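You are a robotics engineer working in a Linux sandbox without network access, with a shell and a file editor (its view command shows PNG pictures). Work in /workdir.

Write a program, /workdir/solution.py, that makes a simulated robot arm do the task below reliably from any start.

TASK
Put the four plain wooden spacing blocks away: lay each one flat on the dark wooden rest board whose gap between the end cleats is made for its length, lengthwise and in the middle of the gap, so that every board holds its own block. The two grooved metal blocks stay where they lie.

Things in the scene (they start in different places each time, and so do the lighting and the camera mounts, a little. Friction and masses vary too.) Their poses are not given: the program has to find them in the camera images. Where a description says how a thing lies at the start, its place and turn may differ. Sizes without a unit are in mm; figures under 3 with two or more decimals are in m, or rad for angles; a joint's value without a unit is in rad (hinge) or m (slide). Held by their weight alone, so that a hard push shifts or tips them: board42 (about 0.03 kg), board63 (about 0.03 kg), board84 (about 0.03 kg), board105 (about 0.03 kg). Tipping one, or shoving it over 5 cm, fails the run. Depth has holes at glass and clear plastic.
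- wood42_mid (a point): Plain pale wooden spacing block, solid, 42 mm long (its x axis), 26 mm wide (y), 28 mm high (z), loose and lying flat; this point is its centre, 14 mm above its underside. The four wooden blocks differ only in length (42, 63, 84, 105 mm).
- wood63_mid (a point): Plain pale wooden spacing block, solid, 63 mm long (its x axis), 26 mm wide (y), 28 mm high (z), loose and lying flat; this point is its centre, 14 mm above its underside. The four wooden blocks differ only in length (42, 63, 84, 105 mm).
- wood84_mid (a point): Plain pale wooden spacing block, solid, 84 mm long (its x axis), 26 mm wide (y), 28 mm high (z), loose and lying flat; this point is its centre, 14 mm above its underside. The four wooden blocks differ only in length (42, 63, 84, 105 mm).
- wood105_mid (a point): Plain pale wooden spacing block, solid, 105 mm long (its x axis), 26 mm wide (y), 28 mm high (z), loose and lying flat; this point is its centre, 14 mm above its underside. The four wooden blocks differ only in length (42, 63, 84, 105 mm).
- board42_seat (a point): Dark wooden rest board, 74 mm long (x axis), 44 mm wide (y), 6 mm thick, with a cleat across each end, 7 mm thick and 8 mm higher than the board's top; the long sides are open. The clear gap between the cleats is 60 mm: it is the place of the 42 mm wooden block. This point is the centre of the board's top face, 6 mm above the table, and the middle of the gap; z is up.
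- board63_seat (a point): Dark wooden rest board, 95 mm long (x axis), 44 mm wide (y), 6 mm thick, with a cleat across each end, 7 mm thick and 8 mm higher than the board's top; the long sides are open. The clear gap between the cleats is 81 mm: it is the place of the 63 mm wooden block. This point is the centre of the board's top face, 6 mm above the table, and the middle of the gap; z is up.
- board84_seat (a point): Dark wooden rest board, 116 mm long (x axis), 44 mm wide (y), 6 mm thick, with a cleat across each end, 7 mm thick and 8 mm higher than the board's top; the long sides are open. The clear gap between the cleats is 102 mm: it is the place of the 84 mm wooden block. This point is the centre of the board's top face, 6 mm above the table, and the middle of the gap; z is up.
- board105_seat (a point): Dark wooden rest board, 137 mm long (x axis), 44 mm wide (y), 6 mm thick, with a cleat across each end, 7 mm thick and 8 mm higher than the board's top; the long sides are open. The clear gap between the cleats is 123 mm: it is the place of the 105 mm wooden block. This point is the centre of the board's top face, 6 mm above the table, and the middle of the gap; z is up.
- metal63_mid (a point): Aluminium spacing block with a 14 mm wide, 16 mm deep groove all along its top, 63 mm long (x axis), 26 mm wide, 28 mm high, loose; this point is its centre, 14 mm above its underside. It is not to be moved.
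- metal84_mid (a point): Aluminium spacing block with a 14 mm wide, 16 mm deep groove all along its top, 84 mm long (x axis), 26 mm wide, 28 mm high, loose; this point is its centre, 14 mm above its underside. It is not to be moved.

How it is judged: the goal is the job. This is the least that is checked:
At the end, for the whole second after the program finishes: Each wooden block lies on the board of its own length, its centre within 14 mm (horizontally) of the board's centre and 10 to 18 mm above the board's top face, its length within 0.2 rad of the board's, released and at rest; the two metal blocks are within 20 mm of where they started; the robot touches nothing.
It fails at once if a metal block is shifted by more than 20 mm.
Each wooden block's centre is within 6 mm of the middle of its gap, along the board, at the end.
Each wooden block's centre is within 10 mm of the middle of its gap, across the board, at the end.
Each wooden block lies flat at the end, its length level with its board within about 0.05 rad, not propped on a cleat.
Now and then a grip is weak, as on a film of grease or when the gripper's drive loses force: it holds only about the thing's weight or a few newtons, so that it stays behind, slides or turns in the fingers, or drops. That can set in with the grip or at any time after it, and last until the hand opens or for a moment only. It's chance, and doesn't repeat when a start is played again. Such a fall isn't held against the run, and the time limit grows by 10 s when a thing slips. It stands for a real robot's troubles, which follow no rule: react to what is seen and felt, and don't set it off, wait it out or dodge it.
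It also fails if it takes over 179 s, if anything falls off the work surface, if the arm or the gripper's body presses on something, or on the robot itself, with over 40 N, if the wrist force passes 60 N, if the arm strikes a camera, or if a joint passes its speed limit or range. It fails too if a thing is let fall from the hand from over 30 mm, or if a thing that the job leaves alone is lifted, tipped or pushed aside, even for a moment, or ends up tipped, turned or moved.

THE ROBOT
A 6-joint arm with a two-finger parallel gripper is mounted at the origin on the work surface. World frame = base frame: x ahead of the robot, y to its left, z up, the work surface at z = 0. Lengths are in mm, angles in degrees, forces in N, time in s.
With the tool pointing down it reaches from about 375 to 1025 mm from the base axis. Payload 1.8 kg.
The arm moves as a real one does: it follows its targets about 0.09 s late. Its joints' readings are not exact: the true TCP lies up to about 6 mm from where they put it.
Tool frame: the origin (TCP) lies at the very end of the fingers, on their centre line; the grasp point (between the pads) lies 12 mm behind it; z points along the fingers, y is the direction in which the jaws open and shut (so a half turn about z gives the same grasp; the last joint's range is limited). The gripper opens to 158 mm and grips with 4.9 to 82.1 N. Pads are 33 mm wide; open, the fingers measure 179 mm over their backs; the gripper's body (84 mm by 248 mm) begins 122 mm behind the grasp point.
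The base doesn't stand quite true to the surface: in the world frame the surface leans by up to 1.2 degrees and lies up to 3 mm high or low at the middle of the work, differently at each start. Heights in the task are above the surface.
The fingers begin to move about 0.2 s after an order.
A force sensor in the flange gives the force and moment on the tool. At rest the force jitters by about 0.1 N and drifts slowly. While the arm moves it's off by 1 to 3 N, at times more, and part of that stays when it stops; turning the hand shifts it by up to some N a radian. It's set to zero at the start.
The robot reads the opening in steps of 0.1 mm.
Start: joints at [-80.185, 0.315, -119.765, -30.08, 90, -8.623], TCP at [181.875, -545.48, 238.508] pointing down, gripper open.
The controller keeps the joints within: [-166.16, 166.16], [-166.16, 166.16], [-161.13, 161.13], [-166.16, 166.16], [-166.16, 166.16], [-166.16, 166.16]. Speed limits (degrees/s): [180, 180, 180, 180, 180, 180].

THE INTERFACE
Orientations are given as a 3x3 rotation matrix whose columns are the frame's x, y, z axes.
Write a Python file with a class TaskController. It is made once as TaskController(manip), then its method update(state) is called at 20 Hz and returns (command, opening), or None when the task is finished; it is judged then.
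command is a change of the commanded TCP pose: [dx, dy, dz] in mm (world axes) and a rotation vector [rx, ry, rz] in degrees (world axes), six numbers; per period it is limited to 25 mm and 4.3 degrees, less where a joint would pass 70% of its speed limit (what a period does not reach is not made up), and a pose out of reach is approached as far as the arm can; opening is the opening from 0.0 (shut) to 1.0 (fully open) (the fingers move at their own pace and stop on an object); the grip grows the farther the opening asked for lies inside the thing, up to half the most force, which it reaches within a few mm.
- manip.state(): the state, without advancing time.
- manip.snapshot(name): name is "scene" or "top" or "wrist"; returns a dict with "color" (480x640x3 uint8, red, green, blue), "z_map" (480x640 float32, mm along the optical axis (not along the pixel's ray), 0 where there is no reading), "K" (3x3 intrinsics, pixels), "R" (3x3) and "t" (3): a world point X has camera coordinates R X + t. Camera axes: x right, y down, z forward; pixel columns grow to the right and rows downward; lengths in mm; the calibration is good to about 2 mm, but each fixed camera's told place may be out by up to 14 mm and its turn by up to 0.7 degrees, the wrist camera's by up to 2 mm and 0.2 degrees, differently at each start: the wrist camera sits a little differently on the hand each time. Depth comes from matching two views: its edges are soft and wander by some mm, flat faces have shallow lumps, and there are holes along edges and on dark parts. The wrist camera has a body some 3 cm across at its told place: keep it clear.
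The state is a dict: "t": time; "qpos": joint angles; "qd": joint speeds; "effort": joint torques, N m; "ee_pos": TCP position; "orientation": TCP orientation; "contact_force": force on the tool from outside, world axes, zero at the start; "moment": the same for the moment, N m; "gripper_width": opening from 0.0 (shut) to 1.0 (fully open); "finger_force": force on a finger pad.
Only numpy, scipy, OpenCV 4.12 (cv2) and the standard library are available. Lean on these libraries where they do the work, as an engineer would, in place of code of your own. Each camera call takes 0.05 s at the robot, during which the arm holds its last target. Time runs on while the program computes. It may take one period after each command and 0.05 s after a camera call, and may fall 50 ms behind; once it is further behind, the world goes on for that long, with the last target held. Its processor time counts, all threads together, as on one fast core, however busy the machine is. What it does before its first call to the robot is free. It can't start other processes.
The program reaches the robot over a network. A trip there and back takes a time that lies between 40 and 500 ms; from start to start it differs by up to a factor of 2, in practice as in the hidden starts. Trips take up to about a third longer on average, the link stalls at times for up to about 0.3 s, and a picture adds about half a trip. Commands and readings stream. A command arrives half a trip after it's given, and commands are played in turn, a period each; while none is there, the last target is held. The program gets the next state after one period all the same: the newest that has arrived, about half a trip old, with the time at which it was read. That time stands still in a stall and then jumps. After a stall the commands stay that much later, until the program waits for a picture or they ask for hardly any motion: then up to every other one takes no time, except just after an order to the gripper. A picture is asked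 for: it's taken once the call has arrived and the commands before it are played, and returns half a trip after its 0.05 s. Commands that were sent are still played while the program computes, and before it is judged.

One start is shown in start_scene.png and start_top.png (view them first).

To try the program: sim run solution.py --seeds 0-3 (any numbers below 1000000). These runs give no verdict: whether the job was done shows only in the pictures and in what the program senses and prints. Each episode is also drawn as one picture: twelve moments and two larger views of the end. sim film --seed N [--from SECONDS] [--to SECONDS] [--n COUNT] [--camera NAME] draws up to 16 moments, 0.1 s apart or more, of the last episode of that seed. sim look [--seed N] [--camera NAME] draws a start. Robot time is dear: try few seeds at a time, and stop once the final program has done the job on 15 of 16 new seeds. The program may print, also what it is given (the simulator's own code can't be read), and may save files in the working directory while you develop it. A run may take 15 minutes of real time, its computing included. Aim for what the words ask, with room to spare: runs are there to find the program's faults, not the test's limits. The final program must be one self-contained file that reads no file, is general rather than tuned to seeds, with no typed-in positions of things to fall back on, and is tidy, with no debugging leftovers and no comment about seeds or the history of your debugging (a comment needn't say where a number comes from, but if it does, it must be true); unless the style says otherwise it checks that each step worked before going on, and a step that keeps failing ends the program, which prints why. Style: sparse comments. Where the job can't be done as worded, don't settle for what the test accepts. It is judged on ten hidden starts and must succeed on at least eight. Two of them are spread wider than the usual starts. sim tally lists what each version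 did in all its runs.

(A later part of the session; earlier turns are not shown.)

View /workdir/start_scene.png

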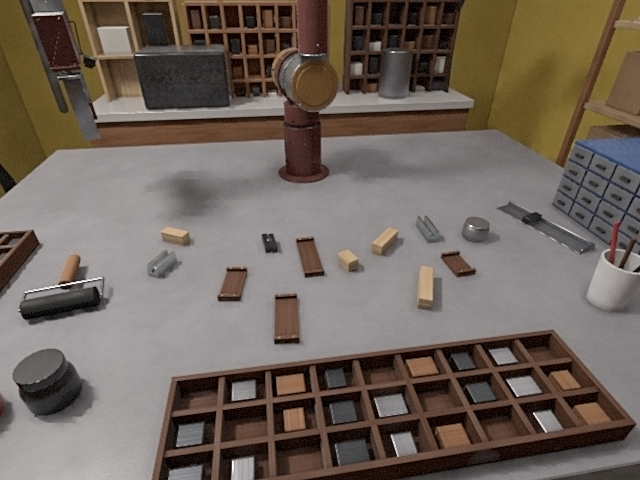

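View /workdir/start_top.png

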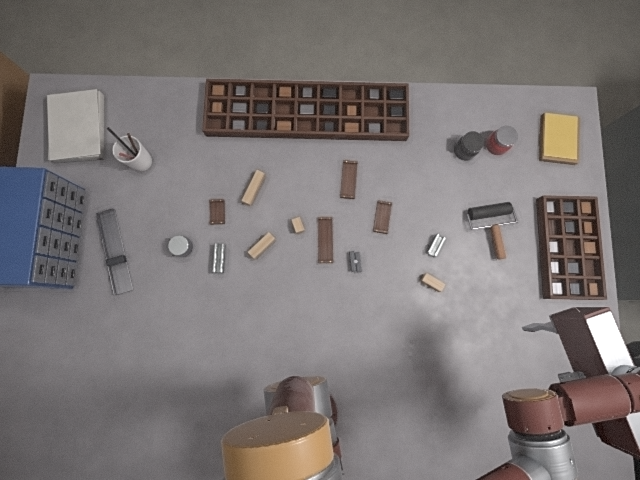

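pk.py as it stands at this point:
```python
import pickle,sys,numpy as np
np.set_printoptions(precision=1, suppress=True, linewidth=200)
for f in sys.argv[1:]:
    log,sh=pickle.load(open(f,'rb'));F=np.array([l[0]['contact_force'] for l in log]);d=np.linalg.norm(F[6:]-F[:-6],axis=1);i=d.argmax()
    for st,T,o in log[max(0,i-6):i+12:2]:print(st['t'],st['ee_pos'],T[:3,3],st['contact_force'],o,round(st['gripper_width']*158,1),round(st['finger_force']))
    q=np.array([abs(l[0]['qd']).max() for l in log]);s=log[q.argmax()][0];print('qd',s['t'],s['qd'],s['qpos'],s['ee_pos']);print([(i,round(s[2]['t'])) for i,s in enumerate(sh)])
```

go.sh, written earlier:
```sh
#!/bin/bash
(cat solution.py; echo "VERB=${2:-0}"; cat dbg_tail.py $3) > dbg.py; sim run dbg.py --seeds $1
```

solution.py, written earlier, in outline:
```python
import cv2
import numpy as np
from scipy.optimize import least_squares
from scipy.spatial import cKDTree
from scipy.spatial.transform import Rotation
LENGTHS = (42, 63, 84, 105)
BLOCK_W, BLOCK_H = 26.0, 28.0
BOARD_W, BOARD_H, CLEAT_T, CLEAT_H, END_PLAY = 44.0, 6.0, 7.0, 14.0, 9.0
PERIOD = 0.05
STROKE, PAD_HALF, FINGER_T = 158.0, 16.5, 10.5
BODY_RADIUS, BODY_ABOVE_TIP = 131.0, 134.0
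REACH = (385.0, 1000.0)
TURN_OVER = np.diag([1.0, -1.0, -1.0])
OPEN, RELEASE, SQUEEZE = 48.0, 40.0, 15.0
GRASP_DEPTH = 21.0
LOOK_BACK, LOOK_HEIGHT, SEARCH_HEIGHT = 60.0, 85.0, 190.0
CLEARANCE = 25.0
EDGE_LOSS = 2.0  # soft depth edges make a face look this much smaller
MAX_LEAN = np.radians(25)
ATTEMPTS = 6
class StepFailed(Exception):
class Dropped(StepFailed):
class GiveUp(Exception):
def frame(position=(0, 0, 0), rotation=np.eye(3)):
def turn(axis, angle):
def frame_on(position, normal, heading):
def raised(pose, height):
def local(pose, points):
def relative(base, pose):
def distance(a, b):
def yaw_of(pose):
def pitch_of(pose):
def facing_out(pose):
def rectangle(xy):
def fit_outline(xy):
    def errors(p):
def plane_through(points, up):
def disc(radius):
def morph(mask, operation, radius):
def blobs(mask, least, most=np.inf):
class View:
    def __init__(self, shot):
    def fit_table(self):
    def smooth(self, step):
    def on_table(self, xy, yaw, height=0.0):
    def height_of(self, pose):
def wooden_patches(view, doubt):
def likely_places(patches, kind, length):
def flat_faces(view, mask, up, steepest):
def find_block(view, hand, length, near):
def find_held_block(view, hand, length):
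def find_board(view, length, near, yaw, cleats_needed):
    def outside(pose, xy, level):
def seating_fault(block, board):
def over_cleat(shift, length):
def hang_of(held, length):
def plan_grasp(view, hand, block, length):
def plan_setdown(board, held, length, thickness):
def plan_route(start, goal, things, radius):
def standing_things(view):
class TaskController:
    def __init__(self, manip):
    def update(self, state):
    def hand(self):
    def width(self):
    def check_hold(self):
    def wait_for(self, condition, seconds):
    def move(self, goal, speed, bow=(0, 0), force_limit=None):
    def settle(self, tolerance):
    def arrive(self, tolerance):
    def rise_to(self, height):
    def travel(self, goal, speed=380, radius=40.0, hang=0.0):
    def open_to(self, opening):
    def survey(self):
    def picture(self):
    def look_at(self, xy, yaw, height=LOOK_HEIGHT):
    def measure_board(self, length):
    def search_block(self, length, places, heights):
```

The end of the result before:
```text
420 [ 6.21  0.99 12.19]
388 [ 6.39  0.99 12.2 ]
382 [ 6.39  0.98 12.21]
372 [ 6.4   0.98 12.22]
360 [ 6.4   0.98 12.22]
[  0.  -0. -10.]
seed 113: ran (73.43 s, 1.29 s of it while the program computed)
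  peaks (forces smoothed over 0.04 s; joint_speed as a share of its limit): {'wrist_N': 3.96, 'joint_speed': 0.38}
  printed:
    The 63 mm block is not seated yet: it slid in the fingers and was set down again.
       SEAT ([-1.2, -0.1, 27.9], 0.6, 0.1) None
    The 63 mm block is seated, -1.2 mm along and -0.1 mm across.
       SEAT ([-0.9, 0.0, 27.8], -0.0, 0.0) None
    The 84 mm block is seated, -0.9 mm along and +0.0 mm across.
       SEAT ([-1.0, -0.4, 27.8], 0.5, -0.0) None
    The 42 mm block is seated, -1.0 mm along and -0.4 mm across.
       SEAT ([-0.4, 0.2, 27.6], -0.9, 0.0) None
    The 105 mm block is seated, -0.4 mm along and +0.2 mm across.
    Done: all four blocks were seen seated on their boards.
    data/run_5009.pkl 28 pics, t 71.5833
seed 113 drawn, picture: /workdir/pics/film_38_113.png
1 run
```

```bash
cd /workdir; for r in 200-203 204-207 208-211 212-215; do sim run solution.py --seeds $r | grep -v -e drawn -e printed: | tee last.txt; [ $(grep -c Done: last.txt) = 4 ] || break; done; sim tally | tail -3; python3 -c "
import cv2,glob,numpy as np
I=[]
for s in range(200,216):
    f=cv2.imread(glob.glob(f'pics/film_*_{s}.png')[-1])
    I.append(np.hstack([f[:225,:300],f[450:675,900:],cv2.resize(f[675:1125,:600],(300,225),interpolation=cv2.INTER_AREA)]))
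cv2.imwrite('end0.png',np.vstack([np.hstack(I[i:i+2]) for i in range(0,16,2)]))"
```

View /workdir/end0.png

```text
seed 200: ran (67.7 s, 0.92 s of it while the program computed)
  peaks (forces smoothed over 0.04 s; joint_speed as a share of its limit): {'wrist_N': 7.05, 'joint_speed': 0.42}
    The 63 mm block is seated, +0.5 mm along and +1.1 mm across.
    The 105 mm block is seated, -0.7 mm along and +0.5 mm across.
    The 84 mm block is seated, -0.1 mm along and +0.3 mm across.
    The 42 mm block is seated, -0.1 mm along and -0.2 mm across.
    Done: all four blocks were seen seated on their boards.
seed 201: ran (61.08 s, 1.1 s of it while the program computed)
  peaks (forces smoothed over 0.04 s; joint_speed as a share of its limit): {'wrist_N': 3.99, 'joint_speed': 0.36}
    The 105 mm block is seated, +0.0 mm along and +0.3 mm across.
    The 42 mm block is seated, -0.1 mm along and -0.1 mm across.
    The 63 mm block is seated, -0.5 mm along and -0.4 mm across.
    The 84 mm block is seated, -0.1 mm along and +0.5 mm across.
    Done: all four blocks were seen seated on their boards.
seed 202: ran (63.23 s, 0.92 s of it while the program computed)
  peaks (forces smoothed over 0.04 s; joint_speed as a share of its limit): {'wrist_N': 4.7, 'joint_speed': 0.48}
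    The 63 mm block is seated, +0.1 mm along and -0.3 mm across.
    The 84 mm block is seated, -0.1 mm along and +0.6 mm across.
    The 42 mm block is seated, -0.6 mm along and +0.3 mm across.
    The 105 mm block is seated, -0.4 mm along and +0.7 mm across.
    Done: all four blocks were seen seated on their boards.
seed 203: ran (73.09 s, 0.97 s of it while the program computed)
  peaks (forces smoothed over 0.04 s; joint_speed as a share of its limit): {'wrist_N': 4.71, 'joint_speed': 0.36}
    The 42 mm block is seated, -0.5 mm along and -0.1 mm across.
    The 84 mm block is seated, +0.5 mm along and +0.2 mm across.
    The 105 mm block is not seated yet: it slipped from the fingers.
    The 105 mm block is seated, +0.4 mm along and +0.5 mm across.
    The 63 mm block is seated, -0.3 mm along and +0.6 mm across.
    Done: all four blocks were seen seated on their boards.
4 run
seed 204: ran (69.35 s, 1.08 s of it while the program computed)
  peaks (forces smoothed over 0.04 s; joint_speed as a share of its limit): {'wrist_N': 25.5, 'joint_speed': 0.58}
    The 42 mm block is seated, +0.1 mm along and +0.4 mm across.
    The 105 mm block is seated, -0.3 mm along and +0.1 mm across.
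    The 84 mm block is seated, -0.8 mm along and +1.4 mm across.
    The 63 mm block is seated, -0.9 mm along and +0.9 mm across.
    Done: all four blocks were seen seated on their boards.
seed 205: ran (59.75 s, 0.8 s of it while the program computed)
  peaks (forces smoothed over 0.04 s; joint_speed as a share of its limit): {'wrist_N': 8.5, 'joint_speed': 0.5}
    The 63 mm block is seated, -1.2 mm along and +0.0 mm across.
    The 105 mm block is seated, -1.1 mm along and +0.6 mm across.
    The 84 mm block is seated, -0.4 mm along and +0.5 mm across.
    The 42 mm block is seated, -0.8 mm along and -0.5 mm across.
    Done: all four blocks were seen seated on their boards.
seed 206: ran (66.97 s, 0.76 s of it while the program computed)
  peaks (forces smoothed over 0.04 s; joint_speed as a share of its limit): {'wrist_N': 2.92, 'joint_speed': 0.57}
    The 105 mm block is seated, -1.1 mm along and +0.4 mm across.
    The 84 mm block is seated, +0.0 mm along and +0.7 mm across.
    The 42 mm block is seated, -0.0 mm along and +0.2 mm across.
    The 63 mm block is seated, -0.8 mm along and +0.5 mm across.
    Done: all four blocks were seen seated on their boards.
seed 207: ran (63.55 s, 0.77 s of it while the program computed)
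  peaks (forces smoothed over 0.04 s; joint_speed as a share of its limit): {'wrist_N': 5.21, 'joint_speed': 0.5}
    The 105 mm block is seated, -0.4 mm along and +0.5 mm across.
    The 42 mm block is seated, -0.2 mm along and +0.7 mm across.
    The 84 mm block is seated, -0.1 mm along and +0.8 mm across.
    The 63 mm block is seated, -0.7 mm along and +1.2 mm across.
    Done: all four blocks were seen seated on their boards.
4 run
seed 208: ran (66.53 s, 0.88 s of it while the program computed)
  peaks (forces smoothed over 0.04 s; joint_speed as a share of its limit): {'wrist_N': 5.32, 'joint_speed': 0.59}
    The 42 mm block is seated, -0.4 mm along and +0.2 mm across.
    The 84 mm block is seated, -0.3 mm along and +0.1 mm across.
    The 105 mm block is seated, -0.5 mm along and -0.7 mm across.
    The 63 mm block is seated, -0.5 mm along and +0.4 mm across.
    Done: all four blocks were seen seated on their boards.
seed 209: ran (70.38 s, 1.19 s of it while the program computed)
  peaks (forces smoothed over 0.04 s; joint_speed as a share of its limit): {'wrist_N': 5.28, 'joint_speed': 0.32}
    The 84 mm block is not seated yet: it slipped from the fingers.
    The 84 mm block is seated, -0.5 mm along and +0.6 mm across.
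    The 63 mm block is seated, +0.0 mm along and +0.9 mm across.
    The 42 mm block is seated, -0.7 mm along and +1.2 mm across.
    The 105 mm block is seated, -0.8 mm along and +0.2 mm across.
    Done: all four blocks were seen seated on their boards.
seed 210: ran (57.61 s, 0.95 s of it while the program computed)
  peaks (forces smoothed over 0.04 s; joint_speed as a share of its limit): {'wrist_N': 6.51, 'joint_speed': 0.53}
    The 63 mm block is seated, +0.1 mm along and +0.9 mm across.
    The 105 mm block is seated, -0.1 mm along and +0.3 mm across.
    The 42 mm block is seated, -0.6 mm along and +0.4 mm across.
    The 84 mm block is seated, -0.3 mm along and +0.6 mm across.
    Done: all four blocks were seen seated on their boards.
seed 211: ran (66.83 s, 0.86 s of it while the program computed)
  peaks (forces smoothed over 0.04 s; joint_speed as a share of its limit): {'wrist_N': 6.72, 'joint_speed': 0.42}
    The 42 mm block is seated, -0.5 mm along and +0.7 mm across.
    The 63 mm block is seated, -0.3 mm along and +0.0 mm across.
    The 105 mm block is seated, -1.0 mm along and +0.4 mm across.
    The 84 mm block is seated, -0.3 mm along and -0.1 mm across.
    Done: all four blocks were seen seated on their boards.
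4 run
seed 212: ran (59.49 s, 1.01 s of it while the program computed)
  peaks (forces smoothed over 0.04 s; joint_speed as a share of its limit): {'wrist_N': 7.7, 'joint_speed': 0.51}
    The 63 mm block is seated, -0.7 mm along and +0.0 mm across.
    The 105 mm block is seated, -0.7 mm along and -0.0 mm across.
    The 84 mm block is seated, -0.2 mm along and +0.6 mm across.
    The 42 mm block is seated, -1.1 mm along and +0.4 mm across.
    Done: all four blocks were seen seated on their boards.
seed 213: ran (69.45 s, 0.74 s of it while the program computed)
  peaks (forces smoothed over 0.04 s; joint_speed as a share of its limit): {'wrist_N': 4.56, 'joint_speed': 0.33}
    The 105 mm block is seated, -0.4 mm along and +0.3 mm across.
    The 63 mm block is seated, -0.1 mm along and +0.8 mm across.
    The 84 mm block is seated, -0.1 mm along and +0.5 mm across.
    The 42 mm block is seated, -1.5 mm along and +0.4 mm across.
    Done: all four blocks were seen seated on their boards.
seed 214: ran (60.13 s, 0.95 s of it while the program computed)
  peaks (forces smoothed over 0.04 s; joint_speed as a share of its limit): {'wrist_N': 3.13, 'joint_speed': 0.52}
    The 42 mm block is seated, -0.7 mm along and -0.5 mm across.
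    The 84 mm block is seated, -1.0 mm along and +0.1 mm across.
    The 105 mm block is seated, -0.7 mm along and +0.2 mm across.
    The 63 mm block is seated, -0.3 mm along and +0.3 mm across.
    Done: all four blocks were seen seated on their boards.
seed 215: ran (70.51 s, 0.7 s of it while the program computed)
  peaks (forces smoothed over 0.04 s; joint_speed as a share of its limit): {'wrist_N': 3.82, 'joint_speed': 0.58}
    The 63 mm block is seated, -0.2 mm along and +0.2 mm across.
    The 42 mm block is seated, -0.9 mm along and +0.4 mm across.
    The 84 mm block is seated, -0.6 mm along and +0.5 mm across.
    The 105 mm block is seated, -1.3 mm along and +0.2 mm across.
    Done: all four blocks were seen seated on their boards.
4 run
version 10, solution.py: 16 runs, on seeds 100-115; peak wrist force 10 N, highest fall 12 mm, largest shift of a thing to be left alone 0 mm
version 11, dbg.py: 1 runs, on seeds 113; peak wrist force 4 N, highest fall 1 mm, largest shift of a thing to be left alone 0 mm
version 12, solution.py as it stands: 16 runs, on seeds 200-215; peak wrist force 26 N, highest fall 0 mm, largest shift of a thing to be left alone 0 mm
```

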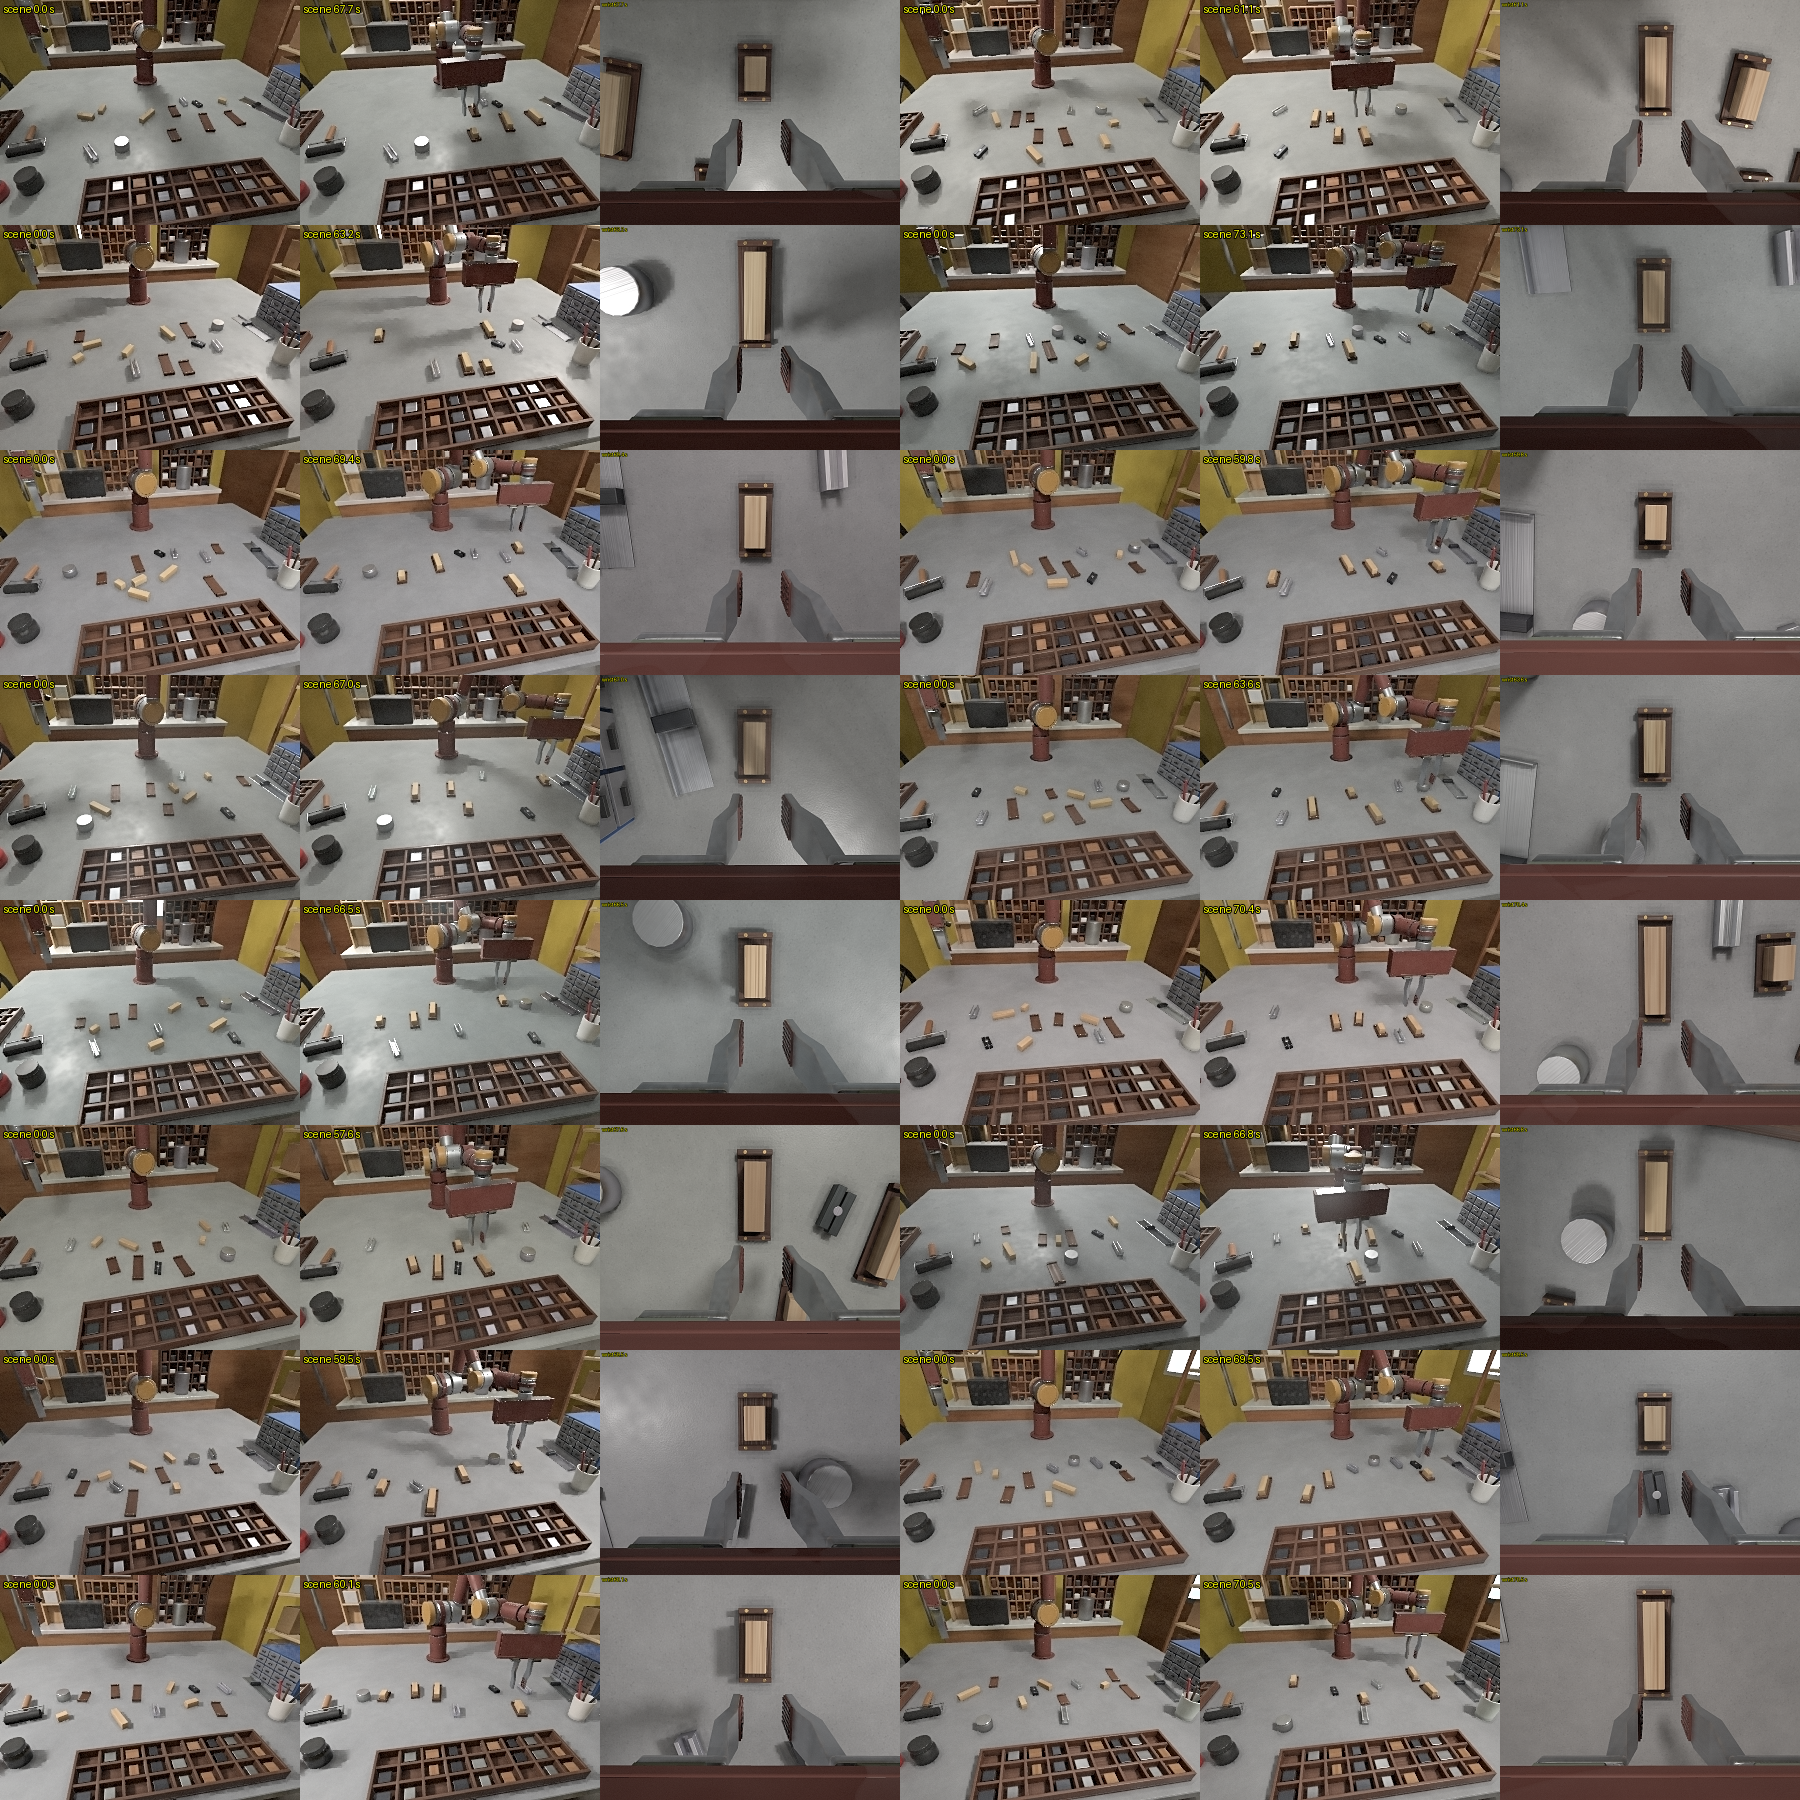

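```bash
cd /workdir; ./go.sh 204 1 | tee last.txt; python3 pk.py $(grep -o 'data/run_[0-9]*.pkl' last.txt)
```

```text
seed 204: ran (70.43 s, 1.56 s of it while the program computed)
  peaks (forces smoothed over 0.04 s; joint_speed as a share of its limit): {'wrist_N': 4.96, 'joint_speed': 0.58}
  printed:
       2 t4.9 find_board ([540.3, -243.4, 2.2], 2.7, 0.2) 36ms [-0.03 -0.31 -0.3 ] 0.0
       2 t4.9 find_block ([607.6, -163.6, 25.1], 40.9, -0.8) 16ms [-0.03 -0.31 -0.3 ] 0.0
       3 t6.4 find_block ([607.2, -163.3, 24.6], 41.3, -0.3) 28ms [ 0.35 -0.08 -0.28] 0.0
    The 42 mm block is not seated yet: it slipped from the fingers.
       5 t11.6 find_block ([605.7, -162.5, 24.5], 41.6, -0.5) 27ms [ 0.17  0.01 -0.11] 0.0
       6 t15.1 find_held_block ([-0.5, -0.1, 20.9], -0.0, 0.2) 16ms [ 0.63 -0.07 -0.35] 41.0
       7 t16.8 find_held_block ([-0.5, -0.1, 20.9], -0.0, 0.1) 16ms [ 0.06 -0.17 -0.52] 41.0
       7 t16.8 find_board ([539.9, -243.6, 2.0], 2.9, 0.2) 40ms [ 0.06 -0.17 -0.52] 41.0
       8 t18.9 find_held_block ([-0.6, -0.1, 20.9], -0.0, 0.2) 16ms [ 0.17 -0.35  0.13] 41.0
       8 t18.9 find_board ([540.0, -244.1, 2.0], 2.8, 0.2) 23ms [ 0.17 -0.35  0.13] 41.0
       9 t21.3 find_board ([540.3, -243.6, 2.1], 2.8, 0.2) 48ms [ 0.7  -0.09 -0.21] 0.0
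       9 t21.3 find_block ([539.9, -243.8, 29.9], 3.1, 0.0) 16ms [ 0.7  -0.09 -0.21] 0.0
       SEAT ([-0.5, 0.3, 27.8], 0.3, -0.2) None
    The 42 mm block is seated, -0.5 mm along and +0.3 mm across.
       10 t23.1 find_board ([458.4, -72.9, 4.3], 5.4, 0.2) 43ms [ 0.04 -0.37 -0.35] 0.0
       10 t23.1 find_block None 12ms [ 0.04 -0.37 -0.35] 0.0
       11 t25.0 find_block ([568.8, 56.0, 26.2], -50.3, 1.0) 20ms [-0.09 -0.31 -0.32] 0.0
       12 t28.4 find_held_block ([-0.1, 0.2, 21.4], -0.0, 0.0) 16ms [ 0.57  0.06 -0.71] 41.0
       13 t30.7 find_held_block ([-0.1, 0.2, 21.4], -0.0, 0.0) 16ms [ 0.45  0.04 -1.05] 41.0
       13 t30.7 find_board ([457.9, -72.4, 4.2], 4.8, 0.3) 44ms [ 0.45  0.04 -1.05] 41.0
       14 t32.5 find_held_block ([-0.3, 0.2, 21.4], -0.0, 0.0) 16ms [-0.12  0.14 -0.49] 41.0
       14 t32.5 find_board ([458.0, -73.3, 4.3], 5.5, 0.3) 31ms [-0.12  0.14 -0.49] 41.0
       15 t35.0 find_board ([458.0, -73.0, 4.2], 5.1, 0.3) 47ms [ 0.27  0.27 -0.29] 0.0
       15 t35.0 find_block ([458.3, -72.5, 32.1], 4.8, 0.3) 12ms [ 0.27  0.27 -0.29] 0.0
       SEAT ([0.2, 0.9, 27.9], -0.3, -0.0) None
    The 105 mm block is seated, +0.2 mm along and +0.9 mm across.
       16 t37.6 find_board ([675.0, 225.2, 5.0], 3.3, 0.5) 44ms [-0.01  0.25 -0.47] 0.0
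       16 t37.6 find_block None 0ms [-0.01  0.25 -0.47] 0.0
       17 t40.1 find_block ([678.4, -92.2, 25.1], 58.4, -0.4) 48ms [ 0.19  0.02 -0.09] 0.0
       18 t44.0 find_held_block ([-0.6, 0.3, 20.8], -0.0, 0.1) 12ms [ 0.85 -0.41 -0.23] 41.0
       19 t47.2 find_held_block ([-0.8, 0.2, 20.8], -0.0, 0.1) 12ms [ 0.1  -0.15 -0.29] 41.0
       19 t47.2 find_board ([675.0, 225.3, 5.1], 3.1, 0.5) 44ms [ 0.1  -0.15 -0.29] 41.0
       20 t49.3 find_held_block ([-0.6, 0.2, 20.8], -0.0, 0.1) 16ms [-0.03  0.16 -0.02] 41.0
       20 t49.3 find_board ([675.1, 225.0, 5.1], 3.0, 0.5) 27ms [-0.03  0.16 -0.02] 41.0
       21 t51.6 find_board ([674.9, 225.0, 4.9], 3.2, 0.5) 28ms [ 0.39 -0.13 -0.03] 0.0
       21 t51.6 find_block ([675.0, 225.4, 32.9], 3.1, 0.5) 12ms [ 0.39 -0.13 -0.03] 0.0
       SEAT ([-0.1, 0.8, 28.0], -0.1, -0.0) None
    The 84 mm block is seated, -0.1 mm along and +0.8 mm across.
       22 t53.9 find_board ([401.3, 373.2, 7.0], -8.7, 0.7) 44ms [-0.31 -0.5  -0.29] 0.0
       22 t53.9 find_block None 4ms [-0.31 -0.5  -0.29] 0.0
       23 t56.6 find_block ([595.7, -80.6, 24.9], -60.8, 1.0) 20ms [-0.3  -0.13 -0.39] 0.0
       24 t60.1 find_held_block ([0.4, 0.1, 21.4], -0.0, 0.1) 16ms [ 0.09  0.13 -0.14] 41.0
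       25 t64.5 find_held_block ([0.2, 0.1, 21.4], -0.0, 0.1) 12ms [-0.05 -0.2  -0.62] 41.0
       25 t64.5 find_board ([401.5, 373.8, 7.3], -9.5, 0.7) 56ms [-0.05 -0.2  -0.62] 41.0
       26 t66.5 find_held_block ([0.4, 0.1, 21.4], -0.0, 0.1) 16ms [-0.27 -0.08 -0.15] 41.0
       26 t66.5 find_board ([401.8, 373.2, 7.3], -8.4, 0.8) 24ms [-0.27 -0.08 -0.15] 41.0
       27 t68.9 find_board ([401.5, 373.1, 6.9], -8.7, 0.7) 51ms [ 0.4  -0.05 -0.07] 0.0
       27 t68.9 find_block ([401.0, 374.0, 34.7], -9.6, 0.7) 8ms [ 0.4  -0.05 -0.07] 0.0
       SEAT ([-1.0, 1.0, 27.8], -0.9, 0.0) None
    The 63 mm block is seated, -1.0 mm along and +1.0 mm across.
    Done: all four blocks were seen seated on their boards.
    data/run_41302.pkl 28 pics, t 68.5333
seed 204 drawn, picture: /workdir/pics/film_55_204.png
1 run
1.1583 [ 185.2 -537.3  234.1] [ 254.9 -451.2  191.6] [-1.  -0.6  1.3] 48.0 145.9 0
1.1583 [ 185.2 -537.3  234.1] [ 277.7 -427.9  180. ] [-1.  -0.6  1.3] 48.0 145.9 0
1.4833 [ 209.9 -506.9  220.5] [ 302.4 -404.2  167.9] [-1.5 -0.4 -0.6] 48.0 54.4 0
1.5917 [ 212.9 -507.4  222. ] [ 328.4 -380.8  155.5] [-3.4 -5.1  1.9] 48.0 48.7 0
1.6917 [ 229.7 -489.2  213.9] [ 355.  -358.5  143.1] [0.7 1.  0.8] 48.0 48.1 0
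1.7833 [ 245.7 -468.7  203.2] [ 381.4 -337.8  131.3] [-1.2  0.2  0.2] 48.0 48.0 0
1.8833 [ 268.1 -446.2  192.8] [ 406.6 -319.2  120.2] [-0.9  0.3 -0.3] 48.0 48.0 0
1.9917 [ 294.2 -420.6  181.9] [ 429.9 -303.1  110.2] [-1.8  0.5 -0.3] 48.0 48.0 0
2.0917 [ 320.4 -398.3  171.3] [ 450.4 -289.7  101.6] [-2.3  0.   0.2] 48.0 48.0 0
qd 24.0583 [ 34.   18.1  21.    0.1   0.2 103.9] [ -12.2    4.2 -144.9  -58.9   90.7    7.2] [457.9  -6.7  85.5]
[(0, 0), (1, 1), (2, 5), (3, 6), (4, 10), (5, 12), (6, 15), (7, 17), (8, 19), (9, 21), (10, 23), (11, 25), (12, 28), (13, 31), (14, 32), (15, 35), (16, 38), (17, 40), (18, 44), (19, 47), (20, 49), (21, 52), (22, 54), (23, 57), (24, 60), (25, 65), (26, 66), (27, 69)]
```

```bash
cd /workdir; mkdir -p dev; mv probe*.py v[0-9].py off*.py inj*.py dbg*.py old.py grip.py pk.py tall.py go.sh last.txt m.png end?.png data dev/; python3 -c "import solution"; sim tally | tail -2; ls
```

```text
version 12, solution.py as it stands: 16 runs, on seeds 200-215; peak wrist force 26 N, highest fall 0 mm, largest shift of a thing to be left alone 0 mm
version 13, dbg.py: 1 runs, on seeds 204; peak wrist force 5 N, highest fall 0 mm, largest shift of a thing to be left alone 0 mm
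dev
pics
solution.py
start_scene.png
start_top.png
```

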